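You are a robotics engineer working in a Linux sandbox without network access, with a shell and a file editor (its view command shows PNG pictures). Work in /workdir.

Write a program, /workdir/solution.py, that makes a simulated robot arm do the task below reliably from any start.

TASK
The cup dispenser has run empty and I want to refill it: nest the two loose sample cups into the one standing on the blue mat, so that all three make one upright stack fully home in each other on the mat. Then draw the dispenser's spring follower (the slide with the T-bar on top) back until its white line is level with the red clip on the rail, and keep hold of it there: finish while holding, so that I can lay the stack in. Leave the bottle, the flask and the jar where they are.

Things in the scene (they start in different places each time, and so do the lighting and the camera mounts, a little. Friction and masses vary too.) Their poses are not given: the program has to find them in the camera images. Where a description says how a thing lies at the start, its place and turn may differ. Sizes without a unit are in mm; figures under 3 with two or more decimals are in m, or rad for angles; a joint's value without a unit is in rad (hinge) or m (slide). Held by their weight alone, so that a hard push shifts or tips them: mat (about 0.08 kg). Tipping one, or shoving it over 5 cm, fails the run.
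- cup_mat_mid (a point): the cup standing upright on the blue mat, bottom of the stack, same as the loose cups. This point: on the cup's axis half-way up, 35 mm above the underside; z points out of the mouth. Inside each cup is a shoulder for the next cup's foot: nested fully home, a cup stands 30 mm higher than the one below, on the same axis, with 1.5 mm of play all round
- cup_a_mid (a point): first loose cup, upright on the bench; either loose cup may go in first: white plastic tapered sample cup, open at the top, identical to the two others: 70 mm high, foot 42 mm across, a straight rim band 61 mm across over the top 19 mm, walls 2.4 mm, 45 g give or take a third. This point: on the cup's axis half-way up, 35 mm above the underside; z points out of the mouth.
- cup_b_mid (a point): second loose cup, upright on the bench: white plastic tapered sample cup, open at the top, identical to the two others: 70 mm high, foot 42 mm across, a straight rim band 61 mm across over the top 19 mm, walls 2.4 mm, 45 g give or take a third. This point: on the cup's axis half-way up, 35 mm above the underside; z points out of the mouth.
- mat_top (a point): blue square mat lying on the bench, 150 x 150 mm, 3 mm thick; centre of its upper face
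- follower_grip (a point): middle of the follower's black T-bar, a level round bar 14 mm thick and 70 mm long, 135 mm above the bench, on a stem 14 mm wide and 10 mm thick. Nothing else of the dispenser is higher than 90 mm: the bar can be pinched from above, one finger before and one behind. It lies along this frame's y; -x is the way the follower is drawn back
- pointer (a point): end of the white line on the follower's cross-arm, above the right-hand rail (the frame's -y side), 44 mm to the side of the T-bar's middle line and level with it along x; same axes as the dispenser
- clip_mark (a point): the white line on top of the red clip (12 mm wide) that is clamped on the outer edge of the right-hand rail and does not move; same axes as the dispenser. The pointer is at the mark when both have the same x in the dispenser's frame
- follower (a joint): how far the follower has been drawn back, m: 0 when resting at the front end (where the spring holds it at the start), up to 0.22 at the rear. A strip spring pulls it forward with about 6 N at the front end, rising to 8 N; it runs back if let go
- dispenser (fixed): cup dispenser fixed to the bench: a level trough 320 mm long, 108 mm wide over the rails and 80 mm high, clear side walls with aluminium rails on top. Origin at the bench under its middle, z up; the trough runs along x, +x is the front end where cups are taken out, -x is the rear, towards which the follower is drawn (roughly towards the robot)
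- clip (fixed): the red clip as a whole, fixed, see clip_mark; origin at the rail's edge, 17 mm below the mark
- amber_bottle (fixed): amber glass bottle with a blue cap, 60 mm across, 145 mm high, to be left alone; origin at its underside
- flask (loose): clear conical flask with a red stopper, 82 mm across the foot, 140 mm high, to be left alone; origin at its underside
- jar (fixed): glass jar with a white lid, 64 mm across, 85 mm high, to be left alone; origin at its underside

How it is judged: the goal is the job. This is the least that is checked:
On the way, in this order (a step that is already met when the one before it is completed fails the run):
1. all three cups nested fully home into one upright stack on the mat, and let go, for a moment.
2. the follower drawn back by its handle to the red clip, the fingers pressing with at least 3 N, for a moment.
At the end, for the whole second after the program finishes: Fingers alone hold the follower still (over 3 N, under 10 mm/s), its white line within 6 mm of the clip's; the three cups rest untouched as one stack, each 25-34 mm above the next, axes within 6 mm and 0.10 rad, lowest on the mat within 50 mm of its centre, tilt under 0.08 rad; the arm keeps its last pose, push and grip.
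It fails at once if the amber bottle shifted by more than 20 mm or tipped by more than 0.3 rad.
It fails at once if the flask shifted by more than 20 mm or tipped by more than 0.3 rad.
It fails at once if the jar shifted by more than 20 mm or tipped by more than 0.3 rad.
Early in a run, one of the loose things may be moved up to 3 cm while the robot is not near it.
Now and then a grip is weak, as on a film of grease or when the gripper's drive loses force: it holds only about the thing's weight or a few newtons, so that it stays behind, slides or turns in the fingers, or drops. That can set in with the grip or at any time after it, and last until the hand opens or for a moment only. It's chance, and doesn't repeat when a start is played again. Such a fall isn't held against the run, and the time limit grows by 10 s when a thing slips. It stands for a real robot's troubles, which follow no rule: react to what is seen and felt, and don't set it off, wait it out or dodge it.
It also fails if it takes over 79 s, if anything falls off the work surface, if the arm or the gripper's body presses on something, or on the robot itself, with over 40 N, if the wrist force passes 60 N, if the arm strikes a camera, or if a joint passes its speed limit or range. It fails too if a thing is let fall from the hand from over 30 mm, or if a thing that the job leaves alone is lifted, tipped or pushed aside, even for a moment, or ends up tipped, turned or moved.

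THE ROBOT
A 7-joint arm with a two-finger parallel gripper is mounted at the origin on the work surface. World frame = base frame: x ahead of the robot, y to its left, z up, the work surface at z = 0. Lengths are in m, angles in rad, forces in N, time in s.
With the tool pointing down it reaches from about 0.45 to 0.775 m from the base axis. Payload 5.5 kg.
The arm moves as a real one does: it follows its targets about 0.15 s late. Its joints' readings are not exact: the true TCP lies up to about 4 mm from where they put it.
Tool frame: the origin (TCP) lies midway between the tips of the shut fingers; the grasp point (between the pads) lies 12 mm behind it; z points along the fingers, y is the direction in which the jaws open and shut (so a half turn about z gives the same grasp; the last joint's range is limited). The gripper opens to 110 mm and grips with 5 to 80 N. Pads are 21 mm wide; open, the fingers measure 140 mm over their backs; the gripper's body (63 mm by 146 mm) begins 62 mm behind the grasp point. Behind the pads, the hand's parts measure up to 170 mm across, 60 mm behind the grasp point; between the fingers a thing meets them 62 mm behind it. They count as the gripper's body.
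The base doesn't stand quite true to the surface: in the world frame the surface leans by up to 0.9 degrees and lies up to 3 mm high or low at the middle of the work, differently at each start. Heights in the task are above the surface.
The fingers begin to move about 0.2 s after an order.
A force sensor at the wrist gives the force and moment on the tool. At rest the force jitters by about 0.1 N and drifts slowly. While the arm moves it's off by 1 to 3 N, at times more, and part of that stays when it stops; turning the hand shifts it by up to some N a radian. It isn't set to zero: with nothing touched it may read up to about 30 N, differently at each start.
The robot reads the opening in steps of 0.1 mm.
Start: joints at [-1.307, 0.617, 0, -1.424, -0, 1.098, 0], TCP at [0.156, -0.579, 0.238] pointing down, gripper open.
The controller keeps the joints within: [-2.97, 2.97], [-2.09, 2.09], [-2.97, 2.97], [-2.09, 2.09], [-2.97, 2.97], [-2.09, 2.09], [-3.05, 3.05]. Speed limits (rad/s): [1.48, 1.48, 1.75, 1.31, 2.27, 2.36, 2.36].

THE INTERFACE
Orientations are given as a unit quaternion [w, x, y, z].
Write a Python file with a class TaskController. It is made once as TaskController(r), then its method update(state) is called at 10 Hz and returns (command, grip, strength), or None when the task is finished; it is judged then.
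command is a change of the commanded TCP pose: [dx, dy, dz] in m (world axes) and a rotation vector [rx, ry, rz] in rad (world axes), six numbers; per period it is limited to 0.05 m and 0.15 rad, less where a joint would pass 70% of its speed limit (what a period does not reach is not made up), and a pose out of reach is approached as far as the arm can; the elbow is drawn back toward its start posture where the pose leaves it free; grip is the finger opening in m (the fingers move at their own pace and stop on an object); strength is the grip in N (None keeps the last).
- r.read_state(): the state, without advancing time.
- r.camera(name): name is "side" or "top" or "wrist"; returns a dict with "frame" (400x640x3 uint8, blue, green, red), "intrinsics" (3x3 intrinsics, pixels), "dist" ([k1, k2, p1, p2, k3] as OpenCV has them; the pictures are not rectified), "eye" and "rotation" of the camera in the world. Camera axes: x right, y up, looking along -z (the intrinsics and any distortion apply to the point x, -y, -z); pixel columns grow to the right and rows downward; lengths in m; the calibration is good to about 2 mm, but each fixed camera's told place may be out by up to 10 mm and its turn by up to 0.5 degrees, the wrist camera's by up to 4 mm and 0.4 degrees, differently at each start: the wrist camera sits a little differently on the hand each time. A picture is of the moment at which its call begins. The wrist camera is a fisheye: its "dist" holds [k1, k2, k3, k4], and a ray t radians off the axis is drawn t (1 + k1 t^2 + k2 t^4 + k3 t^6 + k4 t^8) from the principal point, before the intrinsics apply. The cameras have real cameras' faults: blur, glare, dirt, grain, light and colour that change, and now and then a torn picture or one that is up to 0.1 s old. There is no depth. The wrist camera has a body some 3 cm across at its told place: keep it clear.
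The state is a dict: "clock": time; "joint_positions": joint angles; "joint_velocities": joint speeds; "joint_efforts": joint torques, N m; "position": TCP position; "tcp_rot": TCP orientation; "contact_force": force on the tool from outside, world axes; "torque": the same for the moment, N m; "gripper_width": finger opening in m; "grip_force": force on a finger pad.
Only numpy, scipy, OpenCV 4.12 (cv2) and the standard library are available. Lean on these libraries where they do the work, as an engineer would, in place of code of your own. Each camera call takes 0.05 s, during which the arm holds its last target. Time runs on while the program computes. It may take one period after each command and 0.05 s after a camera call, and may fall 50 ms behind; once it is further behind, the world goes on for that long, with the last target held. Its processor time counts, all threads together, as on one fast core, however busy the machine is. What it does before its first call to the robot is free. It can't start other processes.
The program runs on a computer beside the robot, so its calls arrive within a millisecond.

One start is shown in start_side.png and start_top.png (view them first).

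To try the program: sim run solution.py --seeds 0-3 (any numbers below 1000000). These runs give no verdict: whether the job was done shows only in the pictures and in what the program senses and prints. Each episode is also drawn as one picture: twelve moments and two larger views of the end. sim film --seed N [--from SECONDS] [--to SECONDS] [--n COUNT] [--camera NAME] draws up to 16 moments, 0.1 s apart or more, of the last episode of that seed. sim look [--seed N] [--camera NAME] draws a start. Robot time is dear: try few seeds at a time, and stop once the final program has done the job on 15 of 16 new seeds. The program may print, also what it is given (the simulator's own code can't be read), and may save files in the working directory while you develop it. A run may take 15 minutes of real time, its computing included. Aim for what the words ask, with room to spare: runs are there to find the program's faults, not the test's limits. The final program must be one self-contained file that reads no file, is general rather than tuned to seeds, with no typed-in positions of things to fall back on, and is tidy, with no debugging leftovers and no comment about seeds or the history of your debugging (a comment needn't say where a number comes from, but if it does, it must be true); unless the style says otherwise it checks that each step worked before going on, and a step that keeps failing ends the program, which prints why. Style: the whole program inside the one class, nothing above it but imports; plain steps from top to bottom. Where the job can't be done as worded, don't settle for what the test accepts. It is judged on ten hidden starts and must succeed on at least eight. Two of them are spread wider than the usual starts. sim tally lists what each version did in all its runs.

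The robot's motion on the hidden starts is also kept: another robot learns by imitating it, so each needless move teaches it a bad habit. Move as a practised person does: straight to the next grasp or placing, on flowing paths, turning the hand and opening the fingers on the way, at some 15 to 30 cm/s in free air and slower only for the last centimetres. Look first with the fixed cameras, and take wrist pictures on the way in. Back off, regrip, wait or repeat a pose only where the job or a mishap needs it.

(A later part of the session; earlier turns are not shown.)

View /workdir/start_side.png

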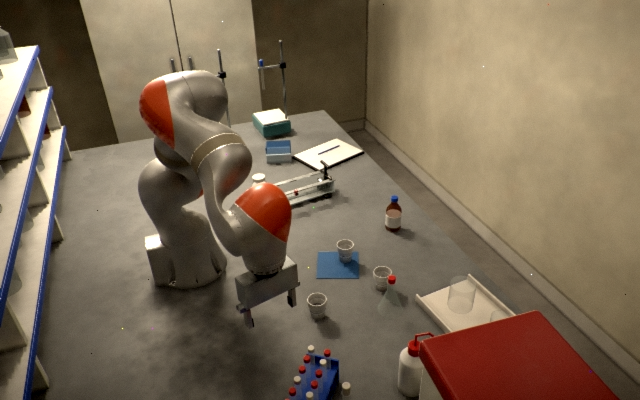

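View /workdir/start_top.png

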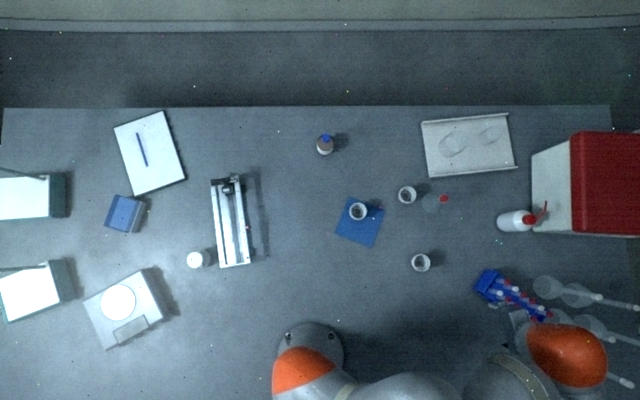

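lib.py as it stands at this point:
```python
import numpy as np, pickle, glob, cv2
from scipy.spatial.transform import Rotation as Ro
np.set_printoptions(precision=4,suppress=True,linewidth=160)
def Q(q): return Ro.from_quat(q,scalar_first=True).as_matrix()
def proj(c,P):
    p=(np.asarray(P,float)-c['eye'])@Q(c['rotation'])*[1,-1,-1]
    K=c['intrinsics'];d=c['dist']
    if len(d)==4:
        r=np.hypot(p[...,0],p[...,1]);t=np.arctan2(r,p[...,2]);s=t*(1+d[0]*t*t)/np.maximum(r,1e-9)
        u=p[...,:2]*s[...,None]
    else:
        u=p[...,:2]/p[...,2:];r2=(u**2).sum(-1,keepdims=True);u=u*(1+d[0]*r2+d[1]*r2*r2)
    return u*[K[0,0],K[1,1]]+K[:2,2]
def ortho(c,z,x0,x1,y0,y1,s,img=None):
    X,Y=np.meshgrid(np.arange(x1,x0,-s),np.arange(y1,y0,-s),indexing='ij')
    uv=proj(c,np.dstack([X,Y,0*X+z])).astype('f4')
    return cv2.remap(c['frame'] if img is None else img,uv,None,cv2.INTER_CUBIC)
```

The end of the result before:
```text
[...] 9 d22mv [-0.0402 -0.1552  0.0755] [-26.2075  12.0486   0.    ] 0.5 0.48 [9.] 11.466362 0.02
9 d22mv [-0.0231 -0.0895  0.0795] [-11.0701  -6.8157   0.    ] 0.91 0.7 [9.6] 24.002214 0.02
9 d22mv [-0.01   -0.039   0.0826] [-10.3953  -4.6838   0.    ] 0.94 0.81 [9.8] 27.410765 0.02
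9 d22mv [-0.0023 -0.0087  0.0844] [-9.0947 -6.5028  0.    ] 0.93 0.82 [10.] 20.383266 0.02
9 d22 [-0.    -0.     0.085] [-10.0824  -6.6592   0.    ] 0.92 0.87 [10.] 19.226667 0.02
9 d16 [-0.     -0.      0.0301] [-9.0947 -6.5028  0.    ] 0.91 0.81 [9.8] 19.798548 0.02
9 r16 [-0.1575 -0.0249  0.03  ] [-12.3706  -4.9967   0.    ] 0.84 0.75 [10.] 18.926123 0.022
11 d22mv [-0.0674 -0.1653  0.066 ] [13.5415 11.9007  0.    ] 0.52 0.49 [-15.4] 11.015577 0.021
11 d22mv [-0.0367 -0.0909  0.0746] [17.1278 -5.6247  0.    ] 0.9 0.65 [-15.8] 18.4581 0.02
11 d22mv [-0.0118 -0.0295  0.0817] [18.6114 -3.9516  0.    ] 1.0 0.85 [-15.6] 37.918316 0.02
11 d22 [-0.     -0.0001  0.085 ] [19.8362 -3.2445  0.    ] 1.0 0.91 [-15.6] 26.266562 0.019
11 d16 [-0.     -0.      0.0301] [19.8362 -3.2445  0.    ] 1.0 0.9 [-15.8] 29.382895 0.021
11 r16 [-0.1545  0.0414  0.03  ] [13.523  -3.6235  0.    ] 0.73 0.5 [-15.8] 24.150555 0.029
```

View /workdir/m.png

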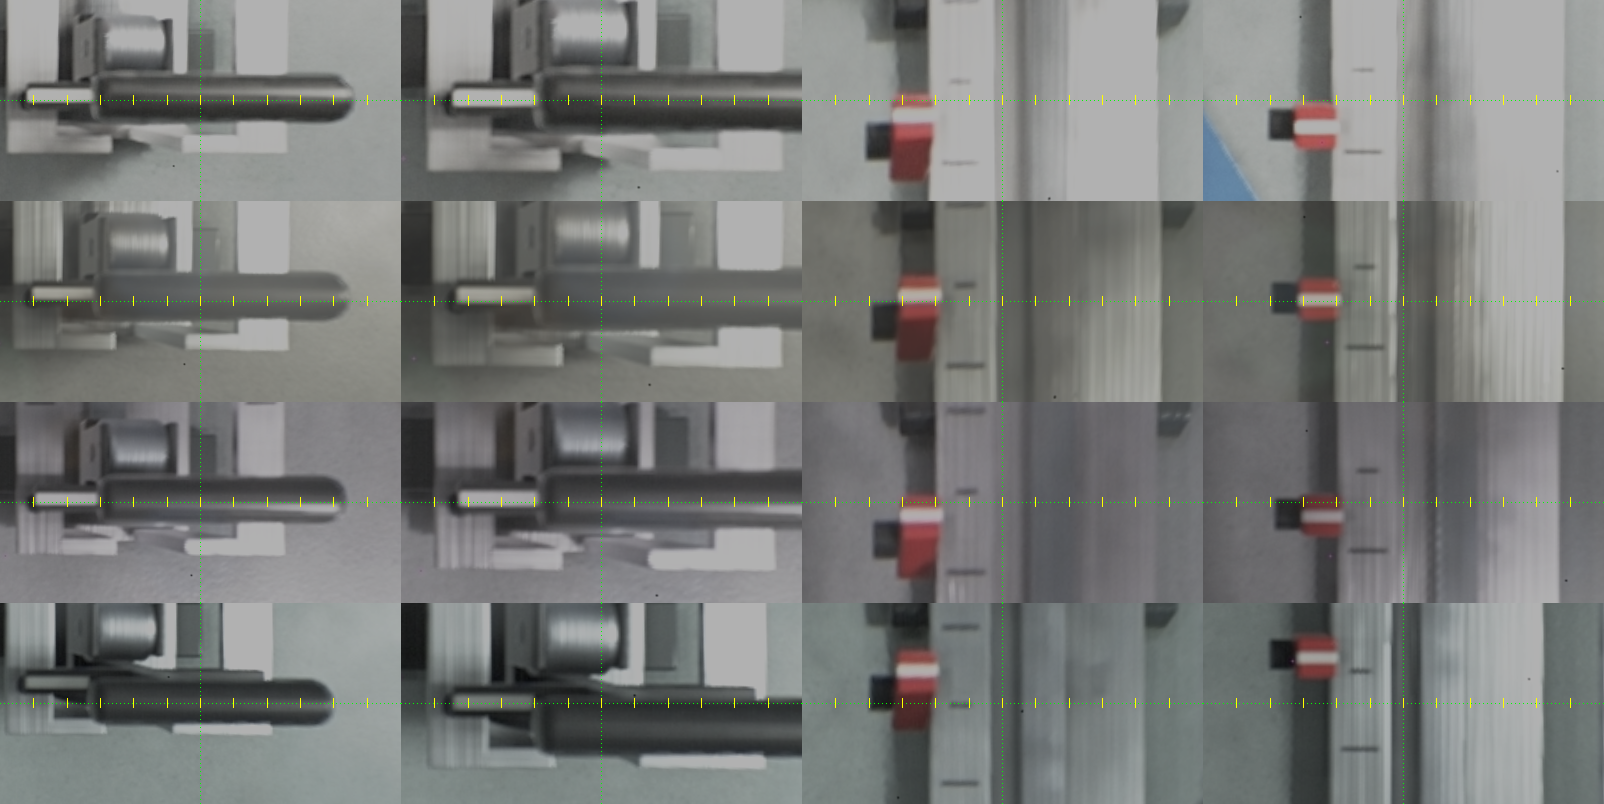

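```bash
cd /workdir; cat > solution.py <<'E'
from types import SimpleNamespace

import cv2
import numpy as np
from scipy import ndimage
from scipy.optimize import least_squares
from scipy.spatial.transform import Rotation


class TaskController:
    """Nests the loose cups into the cup on the mat, then draws the follower back to the clip.

    The top camera gives the layout, the wrist camera refines each target on the way in.
    Every step is a generator that yields one command per period. A hand pose is
    (x, y, z, yaw, pitch): yaw is the heading of the tool's x axis, and pitch is the turn
    about the jaw axis, 0 when the tool points straight down.
    """

    PERIOD = 0.1
    FAST, NEAR, SLOW, CREEP = 0.26, 0.17, 0.09, 0.025  # m/s
    TURN_RATE = 1.2
    TRIES = 4

    CUP_HEIGHT, CUP_WIDTH, NEST_STEP, MAT_HEIGHT = 0.070, 0.061, 0.030, 0.003
    RIM_RADIUS = 0.029  # to the middle of the wall
    CUP_BITE = 0.021  # how far the fingertips reach below the rim
    CUP_OPENING, CUP_FORCE = 0.088, 15.0

    BAR_HEIGHT, BAR_WIDTH, RAIL_HEIGHT, MARK_HEIGHT = 0.135, 0.014, 0.080, 0.090
    BAR_AT_REST = 0.136  # ahead of the dispenser's middle
    BAR_BITE = 0.014  # how far the fingertips reach below the bar's axis
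    BAR_OPENING, BAR_FORCE = 0.060, 25.0

    # Patterns for match(): rows of (x, y) that should be brighter and (x, y) darker, in mm.
    RIM_PATTERN = [(29 * np.cos(a), 29 * np.sin(a), r * np.cos(a), r * np.sin(a))
                   for a in np.arange(32) * np.pi / 16 for r in (25.7, 32.5)]
    BAR_PATTERN = ([(9 * s, y, 5 * s, y) for s in (-1, 1) for y in range(-10, 31, 8)]
                   + [(x, 44, x, 34) for x in (-3, 0, 3)])
    POINTER_PATTERN = ([(0, y, 4 * s, y) for s in (-1, 1) for y in range(-46, -33, 3)]
                       + [(8 * s, y, 4 * s, y) for s in (-1, 1) for y in (-48, -44)]
                       + [(x, -54, x, -50) for x in (-3, 3)] + [(0, -46, 0, -50)] * 2)
    CLIP_PATTERN = ([(4 * s, y, 0, y) for s in (-1, 1) for y in (-62, -59, -56)]
                    + [(4 * s, -59, 4 * s, y) for s in (-1, 1) for y in (-69, -50)])

    def __init__(self, r):
        self.robot = r
        self.state = None
        self.opening, self.strength = 0.11, self.CUP_FORCE
        self.steps = self.job()

    def update(self, state):
        self.state = state
        try:
            return next(self.steps), self.opening, self.strength
        except StopIteration:
            print("Done: the cups are stacked and the follower is held at the clip.")
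        except RuntimeError as reason:
            print(f"Stopped: {reason}.")
        return None

    # ------------------------------------------------------------------ the job

    def job(self):
        self.start_motion()
        yield from self.survey()
        while self.loose:
            yield from self.stack_cup(self.next_cup())
        yield from self.draw_follower()

    def survey(self):
        """Find everything in the top view."""
        for _ in range(self.TRIES):
            picture = self.picture("top")
            cups = self.cups_from_above(picture)[:3]
            on_mat = [self.blue_around(picture, cup) for cup in cups]
            if len(cups) == 3 and max(on_mat) > 0.1:
                break
            yield self.command()
        else:
            raise RuntimeError("the top camera does not show three cups, one of them on the mat")
        base = cups.pop(int(np.argmax(on_mat)))
        self.stack = self.target([*base, self.CUP_HEIGHT + self.MAT_HEIGHT])
        self.loose = [self.target([*cup, self.CUP_HEIGHT]) for cup in cups]
        yield self.command()
        self.dispenser, self.heading = self.dispenser_from_above(picture)
        self.bar = self.target([*(self.dispenser + self.BAR_AT_REST * self.forward()[:2]), self.BAR_HEIGHT])
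        self.glassware = self.glassware_from_above(picture)

    def next_cup(self):
        """The loose cup that is nearest, unless the other has more room for the fingers."""
        def merit(cup):
            room = self.best_turn(cup.at - [0, 0, self.CUP_BITE], cup)[1]
            return room - 0.02 * np.linalg.norm(cup.at[:2] - self.lead[:2])
        return max(self.loose, key=merit)

    def stack_cup(self, cup):
        for _ in range(self.TRIES):
            trouble = (yield from self.pick(cup)) or (yield from self.nest(cup))
            if not trouble:
                self.loose = [other for other in self.loose if other is not cup]
                return
            print(f"{self.state['clock']:.1f} s: {trouble}")
            yield from self.find_again(cup)
        raise RuntimeError(f"a cup could not be nested, as {trouble}")

    def pick(self, cup):
        """Grip a standing cup by its rim band. Returns what went wrong, if anything."""
        self.opening, self.strength = self.CUP_OPENING, self.CUP_FORCE
        yaw = self.best_turn(cup.at - [0, 0, self.CUP_BITE], cup)[0]
        cup.sure = False

        def grasp():
            return np.r_[cup.at - [0, 0, self.CUP_BITE], yaw, 0]

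        def watch():
            if self.distance_to(cup) < 0.14 and self.hand()[2] > cup.at[2] + 0.005:
                self.note(cup, self.find_rim(self.picture("wrist"), cup.at))

        yield from self.travel(grasp, 0.095, watch, cup)
        if not (yield from self.line_up(grasp, self.CUP_BITE + 0.02, watch, cup)):
            return "the cup is not where it was expected"
        if not (yield from self.lower(grasp, watch)):
            return "a finger met something on the way down to the cup"
        yield from self.close_fingers()
        if abs(self.state["gripper_width"] - self.CUP_WIDTH) > 0.004:
            return "the fingers did not close on the rim band"
        return None

    def nest(self, cup):
        """Carry the gripped cup to the stack, seat it and let go. Returns what went wrong, if anything."""
        stack = self.stack
        stack.sure = False
        self.held = np.array([0, 0, -self.CUP_BITE])  # the rim's centre in the tool frame
        entry = self.CUP_HEIGHT - self.NEST_STEP  # from the foot at the rim to fully home
        yaw = self.best_turn(stack.at + [0, 0, self.NEST_STEP - self.CUP_BITE], cup, stack)[0]

        def home():
            tool = self.rotation([0, 0, 0, yaw, 0])
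            return np.r_[stack.at + [0, 0, self.NEST_STEP] - tool.apply(self.held), yaw, 0]

        def watch():
            if self.state["gripper_width"] < self.CUP_WIDTH - 0.006:
                return True
            if self.distance_to(stack) < 0.05 and self.hand()[2] > home()[2] + entry + 0.003:
                picture = self.picture("wrist")
                self.measure_held(picture)
                self.note(stack, self.find_rim(self.without_held_cup(picture), stack.at))
            return False

        lost = yield from self.travel(home, entry + 0.035, watch, cup, carrying=True)
        if lost or not (yield from self.line_up(home, entry + 0.010, watch, stack)):
            return "the cup slipped out of the fingers" if watch() else "the stack is not where it was expected"
        yield from self.lower_to_contact(home())
        short = self.hand()[2] - home()[2]
        print("seat", short, self.held, stack.at)
        yield from self.open_fingers(self.CUP_OPENING)
        top = self.find_rim(self.picture("wrist"), stack.at + [0, 0, self.NEST_STEP], reach=0.015)
        print("top", top)
        if top is None or abs(top[2] - stack.at[2] - self.NEST_STEP) > 0.007:
            return "the cup did not go home"
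        stack.at = top
        return None

    def find_again(self, cup):
        self.opening = 0.11
        yield from self.move(lambda: np.r_[self.lead[:2], 0.25, self.lead[3], 0], self.NEAR)
        yield from self.settle()
        self.picture("wrist")
        self.picture("top")
        self.picture("side")

    def draw_follower(self):
        for _ in range(self.TRIES):
            trouble = (yield from self.grip_bar()) or (yield from self.pull_to_clip())
            if not trouble:
                return
            print(f"{self.state['clock']:.1f} s: {trouble}")
            yield from self.open_fingers(self.BAR_OPENING)
        raise RuntimeError(f"the follower could not be drawn back, as {trouble}")

    def grip_bar(self):
        """Pinch the T-bar with the camera over the right-hand rail. Returns what went wrong, if anything."""
        bar = self.bar
        bar.sure = False
        self.clip = self.target(bar.at - 0.11 * self.forward())
        headings = []

        def grasp():
            # Slightly to the rear, where the follower can give way to the closing fingers.
            return np.r_[bar.at - 0.002 * self.forward() - [0, 0, self.BAR_BITE], self.heading + np.pi / 2, 0]

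        def watch():
            if self.distance_to(bar) < 0.10 and self.hand()[2] > bar.at[2] + 0.01:
                self.opening, self.strength = self.BAR_OPENING, self.BAR_FORCE
                picture = self.picture("wrist")
                if self.note(bar, self.find_bar(picture)):
                    headings.append(self.rail_heading(picture))
                    self.heading = np.median(headings)
                    self.note(self.clip, self.find_clip(picture))

        yield from self.travel(grasp, 0.08, watch, bar)
        if not (yield from self.line_up(grasp, self.BAR_BITE + 0.025, watch, bar)):
            return "the T-bar is not where it was expected"
        if not (yield from self.lower(grasp, watch)):
            return "a finger met something on the way down to the T-bar"
        self.free_force = self.state["contact_force"]
        yield from self.close_fingers()
        if abs(self.state["gripper_width"] - self.BAR_WIDTH) > 0.004:
            return "the fingers did not close on the T-bar"
        return None

    def pull_to_clip(self):
        """Draw the gripped follower back until the white lines are level. Returns what went wrong, if anything."""
        forward = self.forward()
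        across = np.array([[-forward[1], forward[0], 0], [0, 0, 1]])
        pointer = self.target([0, 0, 0])  # relative to the hand
        level = 0
        for _ in range(60):
            picture = self.picture("wrist")
            hand = picture.hand[:3]
            seen = self.find_pointer(picture, np.r_[(hand + pointer.at)[:2], self.bar.at[2]])
            self.note(pointer, None if seen is None else seen - hand)
            clip = self.find_clip(picture)
            self.note(self.clip, clip)
            if abs(self.state["gripper_width"] - self.BAR_WIDTH) > 0.004 or self.state["grip_force"] < 5:
                return "the grip on the T-bar gave way"

            # Give way sideways and in height, where the rails lead.
            load = across @ (self.state["contact_force"] - self.free_force)
            self.lead[:3] += 0.0001 * (load - np.clip(load, -4, 4)) @ across
            left = (self.clip.at - pointer.at - self.lead[:3]) @ forward
            if abs(left) > 0.0007:
                speed = np.clip(4 * abs(left), 0.05, 0.2)
                self.advance(self.lead + np.r_[left * forward, 0, 0], speed)

            still = np.linalg.norm(self.lead[:3] - hand) < 0.002
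            in_line = seen is not None and clip is not None and abs((clip - seen) @ forward) < 0.002
            level = level + 1 if still and in_line else 0
            if level >= 2:
                print("gap", (clip - seen) @ forward, (clip-self.bar.at)@forward)
                return None
            yield self.command()
        return "the white lines could not be brought level"

    # ------------------------------------------------------------------ motion

    def start_motion(self):
        self.lead = self.hand()  # runs along the path's corners, ahead of the command
        self.recent = [self.lead.copy()] * 4  # its last places: their mean is the command
        self.sent = np.array([self.lead] * 6)
        self.sent_rotation = Rotation.from_quat(self.state["tcp_rot"], scalar_first=True)

    @staticmethod
    def rotation(pose):
        return Rotation.from_euler("ZYX", [pose[3], pose[4], np.pi])

    def hand(self, state=None):
        state = state or self.state
        yaw, pitch, _ = Rotation.from_quat(state["tcp_rot"], scalar_first=True).as_euler("ZYX")
        return np.r_[state["position"], (yaw + np.pi / 2) % (2 * np.pi) - np.pi / 2, pitch]

    def command(self):
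        """One period's command: the smoothed lead, plus any motion that the joints' limits dropped."""
        hand = self.hand()
        slack = np.array([0.0007, 0.0007, 0.0007, 0.005, 0.005])
        dropped = 0.5 * (hand - np.clip(hand, self.sent.min(0) - slack, self.sent.max(0) + slack))
        self.sent_rotation = (self.rotation(self.sent[-1] + dropped) * self.rotation(self.sent[-1]).inv()
                              * self.sent_rotation)
        self.sent = self.sent + dropped
        self.recent = self.recent[1:] + [self.lead.copy()]
        pose = np.mean(self.recent, axis=0)
        shift = pose[:3] - self.sent[-1, :3]
        turn = (self.rotation(pose) * self.sent_rotation.inv()).as_rotvec()
        self.sent, self.sent_rotation = np.vstack([self.sent[1:], pose]), self.rotation(pose)
        return np.r_[shift, turn]

    def advance(self, goal, speed):
        """Move the lead for one period; True once it is at the goal."""
        gap = goal - self.lead
        periods = max(np.linalg.norm(gap[:3]) / speed, np.linalg.norm(gap[3:]) / self.TURN_RATE) / self.PERIOD
        self.lead = self.lead + gap / max(periods, 1)
        return periods <= 1

    def halt(self):
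        """Stop where the hand is now."""
        self.lead = self.hand()
        self.recent = [self.lead.copy()] * len(self.recent)

    def move(self, goal, speed, watch=lambda: False):
        """Head for goal() without waiting for the arm, so that moves blend. True if watch() broke it off."""
        arrived = False
        while not arrived:
            if watch():
                return True
            arrived = self.advance(goal(), speed)
            yield self.command()
        return False

    def settle(self, within=0.001):
        for _ in range(12):
            if np.linalg.norm(self.hand()[:3] - self.lead[:3]) < within:
                return
            yield self.command()

    def travel(self, goal, above, watch, target, carrying=False):
        """Go to the given height above goal() by the lowest path that clears everything else."""
        start, end = self.lead.copy(), goal()
        obstacles = self.obstacles(target)
        lifts = sorted(((up, over) for up in np.arange(0, 0.2, 0.015) for over in np.arange(above, 0.25, 0.015)),
                       key=lambda lift: lift[0] + 1.2 * lift[1])
        for up, over in lifts:
            path = np.linspace(start + self.raised(up), end + self.raised(over), 16)
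            if (up > 0.025 or not carrying) and self.clearance(path, obstacles, carrying).min() > 0.022:
                break
        if up and (yield from self.move(lambda: start + self.raised(up), self.NEAR, watch)):
            return True
        return (yield from self.move(lambda: goal() + self.raised(over), self.FAST, watch))

    def line_up(self, goal, above, watch, target):
        """Sink to the given height above goal(); True once the target is seen and the hand is over it."""
        if (yield from self.move(lambda: goal() + self.raised(above), self.NEAR, watch)):
            return False
        for _ in range(12):
            if target.sure and np.linalg.norm(self.sent[-1, :2] - goal()[:2]) < 0.002:
                return True
            if watch():
                return False
            self.advance(goal() + self.raised(above), self.SLOW)
            yield self.command()
        return False

    def lower(self, goal, watch):
        """Lower the open fingers around a thing; False if they meet something."""
        free = self.state["contact_force"][2]

        def bumped():
            watch()
            return self.state["contact_force"][2] - free > 8

        if not (yield from self.move(goal, 1.3 * self.SLOW, bumped)):
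            for _ in range(12):
                if bumped():
                    break
                if self.hand()[2] - self.lead[2] < 0.008:
                    return True
                yield self.command()
        self.halt()
        return False

    def lower_to_contact(self, goal):
        """Lower the held cup, slowly near the goal, until it bears on something."""
        forces = [self.state["contact_force"][2]]
        for _ in range(30):
            forces.append(self.state["contact_force"][2])
            if forces[-1] - np.median(forces) > 3.5:
                self.halt()
                return
            if self.hand()[2] < goal[2] - 0.005:
                return
            if self.lead[2] > goal[2] + 0.0051:
                self.advance(goal + self.raised(0.005), self.SLOW)
            else:
                self.advance(goal + self.raised(-0.006), self.CREEP)
            yield self.command()

    def close_fingers(self):
        self.opening = 0.0
        for _ in range(20):
            before = self.state["gripper_width"]
            yield self.command()
            if self.state["grip_force"] > 0.2 and abs(before - self.state["gripper_width"]) < 0.0006:
                return

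    def open_fingers(self, opening):
        wide_enough = min(opening - 0.002, self.state["gripper_width"] + 0.008)
        self.opening = opening
        for _ in range(10):
            yield self.command()
            if self.state["gripper_width"] > wide_enough:
                return

    @staticmethod
    def raised(height):
        return np.array([0, 0, height, 0, 0])

    def forward(self):
        """The dispenser's x axis."""
        return np.array([np.cos(self.heading), np.sin(self.heading), 0])

    def distance_to(self, target):
        return np.linalg.norm(self.hand()[:2] - target.at[:2])

    # ------------------------------------------------------------------ keeping clear

    def obstacles(self, *ignored):
        """Upright cylinders (x, y, radius, top) around the things on the bench."""
        cylinders = list(self.glassware)
        for cup in [self.stack] + self.loose:
            if not any(cup is other for other in ignored):
                cylinders.append((*cup.at[:2], self.CUP_WIDTH / 2, cup.at[2]))
        for along in np.linspace(-0.14, 0.14, 8):
            cylinders.append((*(self.dispenser + along * self.forward()[:2]), 0.06, self.MARK_HEIGHT))
        cylinders.append((*self.bar.at[:2], 0.04, self.BAR_HEIGHT + self.BAR_WIDTH / 2))
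        return np.array(cylinders)

    def clearance(self, poses, obstacles, carrying=False):
        """For each pose, the least gap between the hand and the obstacles."""
        # Boxes in the tool frame: middle x, half x, half y, rounding, underside above the fingertips.
        parts = [(0, 0.011, self.CUP_OPENING / 2 + 0.015, 0, 0),  # fingers
                 (0, 0.032, 0.085, 0, 0.072),  # body
                 (-0.065, 0.035, 0.028, 0, 0.085)]  # camera and its line of sight
        if carrying:
            parts.append((0, 0, 0, self.CUP_WIDTH / 2, self.CUP_BITE - self.CUP_HEIGHT))
        offset = obstacles[None, :, :2] - poses[:, None, :2]
        local = (offset[..., 0] + 1j * offset[..., 1]) * np.exp(-1j * poses[:, 3:4])
        gaps = []
        for middle, half_x, half_y, rounding, underside in parts:
            beside = np.hypot(np.maximum(abs(local.real - middle) - half_x, 0),
                              np.maximum(abs(local.imag) - half_y, 0)) - rounding - obstacles[:, 2]
            gaps.append(np.maximum(beside, poses[:, 2:3] + underside - obstacles[:, 3]))
        return np.min(gaps, axis=(0, 2))

    def best_turn(self, point, *ignored):
        """The yaw that leaves the hand room at a point with the least turning, and that room."""
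        yaws = self.lead[3] + np.radians(np.arange(-120, 121, 5))
        last_joint = np.arctan2(point[1], point[0]) + np.pi - yaws
        yaws = yaws[(abs(last_joint) < 2.8) & (abs(yaws - np.pi / 2) < 2.8)]
        poses = np.c_[np.tile(point, (len(yaws), 1)), yaws]
        room = np.minimum(self.clearance(poses, self.obstacles(*ignored)), 0.035)
        turning = abs(yaws - self.lead[3]) + 0.5 * abs(yaws - self.heading - np.pi / 2)
        best = np.argmax(room - 0.005 * turning)
        return yaws[best], room[best]

    # ------------------------------------------------------------------ pictures

    def picture(self, name):
        hand = self.hand(self.robot.read_state())
        shot = self.robot.camera(name)
        colour = shot["frame"].astype(np.float32)
        axes = Rotation.from_quat(shot["rotation"], scalar_first=True).as_matrix() * [1, -1, -1]
        return SimpleNamespace(
            colour=colour, grey=cv2.GaussianBlur(cv2.cvtColor(colour, cv2.COLOR_BGR2GRAY), (0, 0), 0.7),
            eye=np.array(shot["eye"]), axes=axes, matrix=np.array(shot["intrinsics"]),
            dist=np.array(shot["dist"]), fisheye=name == "wrist", hand=hand)

    @staticmethod
    def pixels(picture, points):
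        """Where world points appear in a picture."""
        local = ((points - picture.eye) @ picture.axes).reshape(-1, 1, 3)
        if picture.fisheye:
            flat = cv2.fisheye.distortPoints(local[..., :2] / local[..., 2:], picture.matrix, picture.dist)
        else:
            flat = cv2.projectPoints(local, np.zeros(3), np.zeros(3), picture.matrix, picture.dist)[0]
        return flat.reshape(*points.shape[:-1], 2).astype(np.float32)

    def plan_view(self, picture, image, centre, cells, step, yaw=0.0):
        """The image redrawn on a level grid of +-cells about a point, and the grid's world points."""
        a, b = np.meshgrid(*(step * np.arange(-n, n + 1) for n in cells), indexing="ij")
        cos, sin = np.cos(yaw), np.sin(yaw)
        grid = np.dstack([centre[0] + cos * a - sin * b, centre[1] + sin * a + cos * b, np.full(a.shape, centre[2])])
        if picture.fisheye:
            where = self.pixels(picture, grid)
        else:
            where = cv2.remap(self.pixels(picture, grid[::4, ::4]),
                              np.dstack(np.indices(a.shape, np.float32)[::-1]) / 4, None, cv2.INTER_LINEAR,
                              borderMode=cv2.BORDER_REPLICATE)
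        return cv2.remap(image, where, None, cv2.INTER_LINEAR, borderMode=cv2.BORDER_REPLICATE), grid

    @staticmethod
    def peaks(score, grid, least, apart):
        """World (x, y) of the local maxima above a least score, best first."""
        size = 2 * round(apart / np.linalg.norm(grid[0, 1] - grid[0, 0])) + 1
        rows, columns = np.nonzero((score == ndimage.maximum_filter(score, size)) & (score > least))
        return [grid[rows[i], columns[i], :2] for i in np.argsort(-score[rows, columns])]

    @staticmethod
    def correlate(image, template):
        margin = len(template) // 2
        padded = cv2.copyMakeBorder(image, margin, margin, margin, margin, cv2.BORDER_REPLICATE)
        return cv2.matchTemplate(padded, template.astype(np.float32), cv2.TM_CCOEFF_NORMED)

    # ------------------------------------------------------------------ the top camera

    def bench_view(self, picture, image, height, step):
        """A plan view of the bench within the arm's reach, at a given height."""
        return self.plan_view(picture, image, (0.55, 0, height), (round(0.38 / step), round(0.65 / step)), step)

    def round_things(self, picture, height, profile, least):
        """Places that look like a profile of (radius, brightness) from above."""
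        view, grid = self.bench_view(picture, picture.colour[..., 1:].mean(2), height, 0.0025)
        radius = 0.0025 * np.hypot(*np.mgrid[-16:17, -16:17])
        score = self.correlate(view, np.interp(radius, *np.transpose(profile)))
        score[abs(np.hypot(grid[..., 0], grid[..., 1]) - 0.6) > 0.26] = 0
        return self.peaks(score, grid, least, 0.04)

    def cups_from_above(self, picture):
        profile = [(0.017, -0.6), (0.023, 0.2), (0.027, 1), (0.030, 0.6), (0.034, 0)]
        return self.round_things(picture, self.CUP_HEIGHT, profile, 0.45)

    def blue_around(self, picture, place):
        """How blue the bench is just outside a cup, compared with further away."""
        view, _ = self.plan_view(picture, picture.colour, (*place, 0.03), (40, 40), 0.004)
        radius = 0.004 * np.hypot(*np.mgrid[-40:41, -40:41])
        blue = (view[..., 0] - view[..., 2]) / (view[..., 0] + view[..., 2] + 20)
        return np.median(blue[(radius > 0.036) & (radius < 0.055)]) - np.median(blue[radius > 0.14])

    def dispenser_from_above(self, picture):
        """The middle and heading of the pair of bright rails with the dark T-bar at its front."""
        view, grid = self.bench_view(picture, picture.grey, self.RAIL_HEIGHT, 0.005)
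        detail = view - cv2.GaussianBlur(view, (0, 0), 3.2)
        detail /= np.sqrt(cv2.GaussianBlur(detail ** 2, (0, 0), 5) + 9)
        a, b = 0.005 * np.mgrid[-38:39, -38:39]
        best = (-1, None, None)
        for heading in np.radians(np.arange(-42, 43, 3)):
            x, y = a * np.cos(heading) + b * np.sin(heading), abs(b * np.cos(heading) - a * np.sin(heading))
            template = np.interp(y, [0.028, 0.034, 0.040, 0.051, 0.056, 0.062, 0.072], [0, -0.4, 1, 1, -0.7, -0.7, 0])
            template *= (x > -0.16) & (x < 0.145)
            template -= 1.0 * ((abs(x + 0.169) < 0.006) & (y < 0.054)) + 1.5 * ((abs(x - 0.155) < 0.01) & (y < 0.035))
            _, score, _, (column, row) = cv2.minMaxLoc(self.correlate(detail, template))
            if score > best[0]:
                best = (score, grid[row, column, :2], heading)
        if best[0] < 0.25:
            raise RuntimeError("the top camera does not show the dispenser")
        return best[1:]

    def coloured_caps(self, picture, channel, height):
        """Places of small round patches in which one colour channel stands out."""
        view, grid = self.bench_view(picture, picture.colour, height, 0.004)
        tint = (view[..., channel] - view[..., 1]) / (view[..., channel] + view[..., 1] + 30)
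        tint = cv2.GaussianBlur(tint, (0, 0), 1.2)
        spot = cv2.morphologyEx(tint, cv2.MORPH_TOPHAT, np.ones((11, 11), np.uint8))
        return self.peaks(spot, grid, 0.07, 0.04)

    def glassware_from_above(self, picture):
        """Cylinders (x, y, radius, top) around whatever looks like the bottle, the flask or the jar."""
        cylinders = []
        for place in self.coloured_caps(picture, 0, 0.145):
            cylinders += [(*place, 0.031, 0.12), (*place, 0.017, 0.145)]
        for place in self.coloured_caps(picture, 2, 0.14):
            cylinders += [(*place, 0.041, 0.04), (*place, 0.028, 0.08), (*place, 0.017, 0.14)]
        for place in self.round_things(picture, 0.085, [(0.027, 1), (0.034, 0)], 0.6):
            cylinders.append((*place, 0.034, 0.085))
        return cylinders

    # ------------------------------------------------------------------ the wrist camera

    @staticmethod
    def target(point):
        return SimpleNamespace(at=np.array(point, float), last=None, sure=False)

    @staticmethod
    def note(target, seen):
        """Take in a sighting; it counts once the one before agrees, as a picture may be torn or stale."""
        if seen is None:
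            return False
        agreed = target.last is not None and np.linalg.norm((seen - target.last)[:2]) < 0.003
        if agreed:
            target.at, target.sure = (seen + target.last) / 2, True
        elif not target.sure:
            target.at = seen
        target.last = seen
        return agreed

    def match(self, picture, image, layers, guess, reach, yaw=0.0):
        """Slide (height, pattern) layers over a 1 mm grid: the best place near a guess, and its score up to 1."""
        cells = np.round(1000 * np.array(reach)).astype(int)
        rows, columns = 2 * cells + 1
        votes = []
        for height, pattern in layers:
            pattern = np.round(pattern).astype(int)
            margin = abs(pattern.reshape(-1, 2)).max(0)
            view, grid = self.plan_view(picture, image, np.add(guess, [0, 0, height]), cells + margin, 0.001, yaw)
            for i, j, k, m in pattern + np.tile(margin, 2):
                votes.append(view[i:i + rows, j:j + columns] - view[k:k + rows, m:m + columns])
        score = np.nan_to_num(np.tanh(np.array(votes) / 8)).mean(0)
        best = np.unravel_index(score.argmax(), score.shape)
        return np.r_[grid[tuple(best + margin)][:2], guess[2]], score[best]

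    def find_rim(self, picture, guess, reach=0.045):
        """The centre of an upright cup's rim near a guess; its size in the picture gives its height."""
        centre, score = self.match(picture, picture.grey, [(0, self.RIM_PATTERN)], guess, (reach, reach))
        if score < 0.25:
            return None
        angles = np.arange(72) * np.pi / 36
        spokes = np.c_[np.cos(angles), np.sin(angles), 0 * angles]
        half_wall = 0.0013
        for window in (0.0024, 0.0012):
            rays, sides = [], []
            for side in (-1, 1):  # the wall's inner and outer edge
                radii = self.RIM_RADIUS + side * half_wall + np.arange(-window, window + 1e-6, 0.0002)
                points = centre + spokes[:, None] * radii[:, None]
                profile = cv2.remap(picture.grey, self.pixels(picture, points), None, cv2.INTER_LINEAR)
                slope = np.nan_to_num(-side * ndimage.gaussian_filter1d(profile, 1.2, axis=1, order=1, mode="nearest"))
                edge = slope.argmax(1)
                good = (slope.max(1) > 0.3) & (edge > 1) & (edge < len(radii) - 2) & ~np.isnan(profile).any(1)
                rays += list(points[good, edge[good]] - picture.eye)
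                sides += [side] * good.sum()
            if len(rays) < 30:
                return None
            rays, sides = np.array(rays), np.array(sides)

            def misfit(fit):
                hits = picture.eye + rays * (fit[2] - picture.eye[2]) / rays[:, 2:]
                off = np.linalg.norm(hits - fit[:3], axis=1) - self.RIM_RADIUS - sides * fit[3]
                return 1000 * np.r_[off, fit[3] - 0.0013]

            result = least_squares(misfit, np.r_[centre, half_wall], loss="cauchy", f_scale=0.3, x_scale=0.001,
                                   max_nfev=15)
            centre, half_wall = result.x[:3], result.x[3]
        self.quality = (score, (abs(result.fun) < 0.4).sum(), half_wall)
        return centre if (abs(result.fun) < 0.4).sum() >= 36 and abs(centre[2] - guess[2]) < 0.02 else None

    def measure_held(self, picture):
        """Update where the gripped cup's rim sits in the tool frame."""
        tool = self.rotation(picture.hand)
        rim = self.find_rim(picture, picture.hand[:3] + tool.apply(self.held), reach=0.012)
        if rim is not None:
            self.held = tool.inv().apply(rim - picture.hand[:3])

    def without_held_cup(self, picture):
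        """A copy of a wrist picture with the gripped cup blanked out."""
        angles = np.arange(24) * np.pi / 12
        outline = np.vstack([np.c_[radius * np.cos(angles), radius * np.sin(angles), 0 * angles + depth]
                             for radius, depth in ((0.033, 0), (0.032, 0.02), (0.0225, self.CUP_HEIGHT))])
        points = picture.hand[:3] + self.rotation(picture.hand).apply(self.held + outline)
        hidden = np.zeros(picture.grey.shape, np.uint8)
        cv2.fillConvexPoly(hidden, cv2.convexHull(self.pixels(picture, points).astype(np.int32)), 1)
        return SimpleNamespace(**{**vars(picture), "grey": np.where(hidden, np.float32("nan"), picture.grey)})

    def find_bar(self, picture):
        """The middle of the T-bar, from the dark bar and the white line below it."""
        layers = [(0, self.BAR_PATTERN), (self.MARK_HEIGHT - self.BAR_HEIGHT, self.POINTER_PATTERN)]
        place, score = self.match(picture, picture.grey, layers, self.bar.at, (0.04, 0.035), self.heading)
        self.quality = score
        return place if score > 0.6 else None

    def find_pointer(self, picture, guess):
        """The middle of the T-bar, from the white line alone."""
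        layers = [(self.MARK_HEIGHT - self.BAR_HEIGHT, self.POINTER_PATTERN)]
        place, score = self.match(picture, picture.grey, layers, guess, (0.012, 0.01), self.heading)
        self.quality = score
        return place if score > 0.5 else None

    def find_clip(self, picture):
        """Where the middle of the T-bar will be when the white lines are level."""
        red = cv2.GaussianBlur(picture.colour[..., 2] - picture.colour[..., 1], (0, 0), 0.7) / 4
        layers = [(self.MARK_HEIGHT - self.BAR_HEIGHT, self.CLIP_PATTERN)]
        guess = self.bar.at - 0.12 * self.forward()
        place, score = self.match(picture, red, layers, guess, (0.11, 0.012), self.heading)
        self.quality = score
        return place if score > 0.35 else None

    def rail_heading(self, picture):
        """The heading along which the edges of the right-hand rail line up best."""
        centre = self.bar.at + Rotation.from_euler("z", self.heading).apply([-0.1, -0.047, 0])
        view, _ = self.plan_view(picture, picture.grey, (*centre[:2], self.RAIL_HEIGHT), (110, 36), 0.0007, self.heading)
        edges = np.tanh(cv2.Sobel(view, -1, 1, 0) / 25)
        slopes = np.arange(-0.09, 0.091, 0.003)
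        sharpness = [(cv2.warpAffine(edges, np.float32([[1, -s, 110 * s], [0, 1, 0]]), edges.shape[::-1])
                      .mean(0) ** 2).sum() for s in slopes]
        return self.heading + slopes[np.argmax(sharpness)]
E
cat > mkdev.sh <<'E'
#!/bin/bash
# solution + a recorder
cat solution.py > dev.py
cat >> dev.py <<'F'

import pickle, time, sys
_Base = TaskController
class _Tap:
    def __init__(s, r): s.r = r; s.pics = []
    def read_state(s): return s.r.read_state()
    def camera(s, n):
        st = s.r.read_state(); c = s.r.camera(n); s.pics.append((n, st, c)); return c
class TaskController(_Base):
    def __init__(s, r):
        super().__init__(_Tap(r)); s.log = []; s.finds = []
    def update(s, st):
        t = time.process_time()
        try: out = super().update(st)
        except Exception:
            import traceback; traceback.print_exc(file=sys.stdout); out = None
        g = s.steps; names = []
        while g is not None and hasattr(g, 'gi_code'): names.append(g.gi_code.co_name); g = g.gi_yieldfrom
        s.log.append((st, s.sent[-1].copy(), s.opening, '/'.join(names[2:]), time.process_time() - t))
        if out is None:
            name = '/workdir/d/r_%d.pkl' % time.time_ns()
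            pickle.dump(dict(log=s.log, pics=s.robot.pics, finds=s.finds), open(name, 'wb')); print(name)
        return out
def _wrap(n):
    f = getattr(_Base, n)
    def g(s, *a, **k):
        s.quality = None; o = f(s, *a, **k); s.finds.append((s.state['clock'], len(s.robot.pics) - 1, n, a[1] if len(a) > 1 else None, o, s.quality)); return o
    setattr(TaskController, n, g)
for _n in dir(_Base):
    if _n.startswith('find_') and _n != 'find_again' or _n == 'rail_heading': _wrap(_n)
F
E
chmod +x mkdev.sh; cat > tov.py <<'E'
from lib import *
import time,sys
from solution import TaskController as T
class R:
    def __init__(s,d): s.d=d
    def read_state(s): return s.d['st']
    def camera(s,n): return s.d[n][0]
ims=[]
for f in sorted(glob.glob('d/s0*')):
    d=pickle.load(open(f,'rb'));t=T(R(d));t.state=d['st'];t.start_motion();t0=time.process_time()
    for _ in t.survey(): t1=time.process_time()
    t2=time.process_time();p=t.picture('top')
    print(f,round(t1-t0,2),round(t2-t1,2),np.round([t.blue_around(p,c.at[:2]) for c in [t.stack]+t.loose],2),[(round(np.degrees(y)),round(r*1000)) for y,r in [t.best_turn(c.at-[0,0,.021],c) for c in t.loose]])
    o=ortho(d['top'][0],.1,.15,.95,-.7,.65,.0034);px=lambda q:(int((.65-q[1])/.0034),int((.95-q[0])/.0034))
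    for c in t.obstacles(): cv2.circle(o,px(c),int(c[2]/.0034),{.12:(255,0,0),.145:(255,0,0),.085:(0,255,255),.04:(0,0,255),.08:(0,0,255),.14:(0,0,255)}.get(c[3],(0,160,0)))
    ims.append(o)
cv2.imwrite('m.png',np.vstack([np.hstack(ims[i:i+4]) for i in range(0,36,4)]))
E
python3 tov.py
```

View /workdir/m.png

```text
d/s0000.pkl 0.13 0.12 [ 0.19  0.   -0.  ] [(80, 34), (80, 35)]
d/s0001.pkl 0.07 0.14 [0.36 0.   0.  ] [(105, 35), (15, 35)]
d/s0002.pkl 0.05 0.19 [ 0.46 -0.   -0.  ] [(160, 23), (105, -28)]
d/s0003.pkl 0.04 0.16 [0.41 0.   0.  ] [(100, 35), (100, 35)]
d/s0004.pkl 0.03 0.11 [ 0.41 -0.   -0.  ] [(105, 35), (125, 35)]
d/s0005.pkl 0.03 0.12 [ 0.33 -0.01  0.  ] [(105, 35), (165, -19)]
d/s0006.pkl 0.03 0.12 [ 0.42 -0.   -0.  ] [(105, 35), (105, 35)]
d/s0007.pkl 0.04 0.19 [ 0.43 -0.    0.  ] [(25, 26), (105, 35)]
d/s0008.pkl 0.04 0.11 [0.44 0.   0.01] [(110, 29), (105, -28)]
d/s0009.pkl 0.03 0.12 [ 0.33 -0.   -0.  ] [(90, 35), (130, 35)]
d/s0010.pkl 0.03 0.12 [0.39 0.   0.  ] [(105, 35), (100, 35)]
d/s0011.pkl 0.03 0.16 [ 0.23 -0.   -0.04] [(25, 35), (115, -6)]
d/s0012.pkl 0.03 0.13 [ 0.37 -0.    0.  ] [(105, 35), (135, 35)]
d/s0013.pkl 0.03 0.12 [ 0.39 -0.01 -0.02] [(105, 35), (105, 35)]
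d/s0014.pkl 0.03 0.12 [ 0.39 -0.01 -0.01] [(105, 35), (105, 35)]
d/s0015.pkl 0.05 0.12 [0.35 0.   0.  ] [(105, 35), (105, 35)]
d/s0016.pkl 0.04 0.13 [ 0.38 -0.01 -0.  ] [(105, 35), (50, 11)]
d/s0017.pkl 0.04 0.11 [ 0.42 -0.    0.  ] [(105, 35), (105, 35)]
d/s0018.pkl 0.03 0.08 [ 0.32 -0.    0.  ] [(75, 31), (105, 35)]
d/s0019.pkl 0.03 0.11 [ 0.41 -0.   -0.  ] [(105, 35), (105, 35)]
d/s0020.pkl 0.03 0.1 [ 0.36  0.01 -0.02] [(90, -27), (105, 35)]
d/s0021.pkl 0.03 0.08 [0.4 0.  0. ] [(50, 5), (75, 21)]
d/s0022.pkl 0.03 0.1 [ 0.27 -0.   -0.  ] [(190, 22), (50, 23)]
d/s0023.pkl 0.03 0.08 [ 0.45 -0.    0.  ] [(100, 35), (100, 35)]
d/s0024.pkl 0.02 0.06 [ 0.5  0.  -0. ] [(110, -21), (115, 29)]
d/s0025.pkl 0.02 0.07 [ 0.39 -0.    0.01] [(135, 35), (105, 35)]
d/s0026.pkl 0.02 0.07 [0.4  0.   0.01] [(120, 35), (105, -31)]
d/s0027.pkl 0.03 0.07 [ 0.4 -0.  -0. ] [(135, 35), (15, 25)]
d/s0028.pkl 0.03 0.08 [ 0.43 -0.    0.  ] [(105, 35), (40, 35)]
d/s0029.pkl 0.03 0.15 [ 0.42 -0.    0.  ] [(105, 35), (180, 27)]
d/s0030.pkl 0.03 0.1 [ 0.4  -0.01  0.  ] [(140, 20), (110, 35)]
d/s0031.pkl 0.03 0.12 [ 0.39  0.   -0.01] [(105, 35), (195, 35)]
d/s0032.pkl 0.05 0.19 [ 0.38 -0.   -0.  ] [(105, 35), (105, 35)]
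d/s0033.pkl 0.05 0.2 [ 0.45  0.   -0.  ] [(105, 35), (105, 35)]
d/s0034.pkl 0.06 0.26 [ 0.44 -0.    0.  ] [(105, 35), (105, 35)]
d/s0035.pkl 0.05 0.1 [ 0.39 -0.   -0.  ] [(105, 35), (105, 35)]
```

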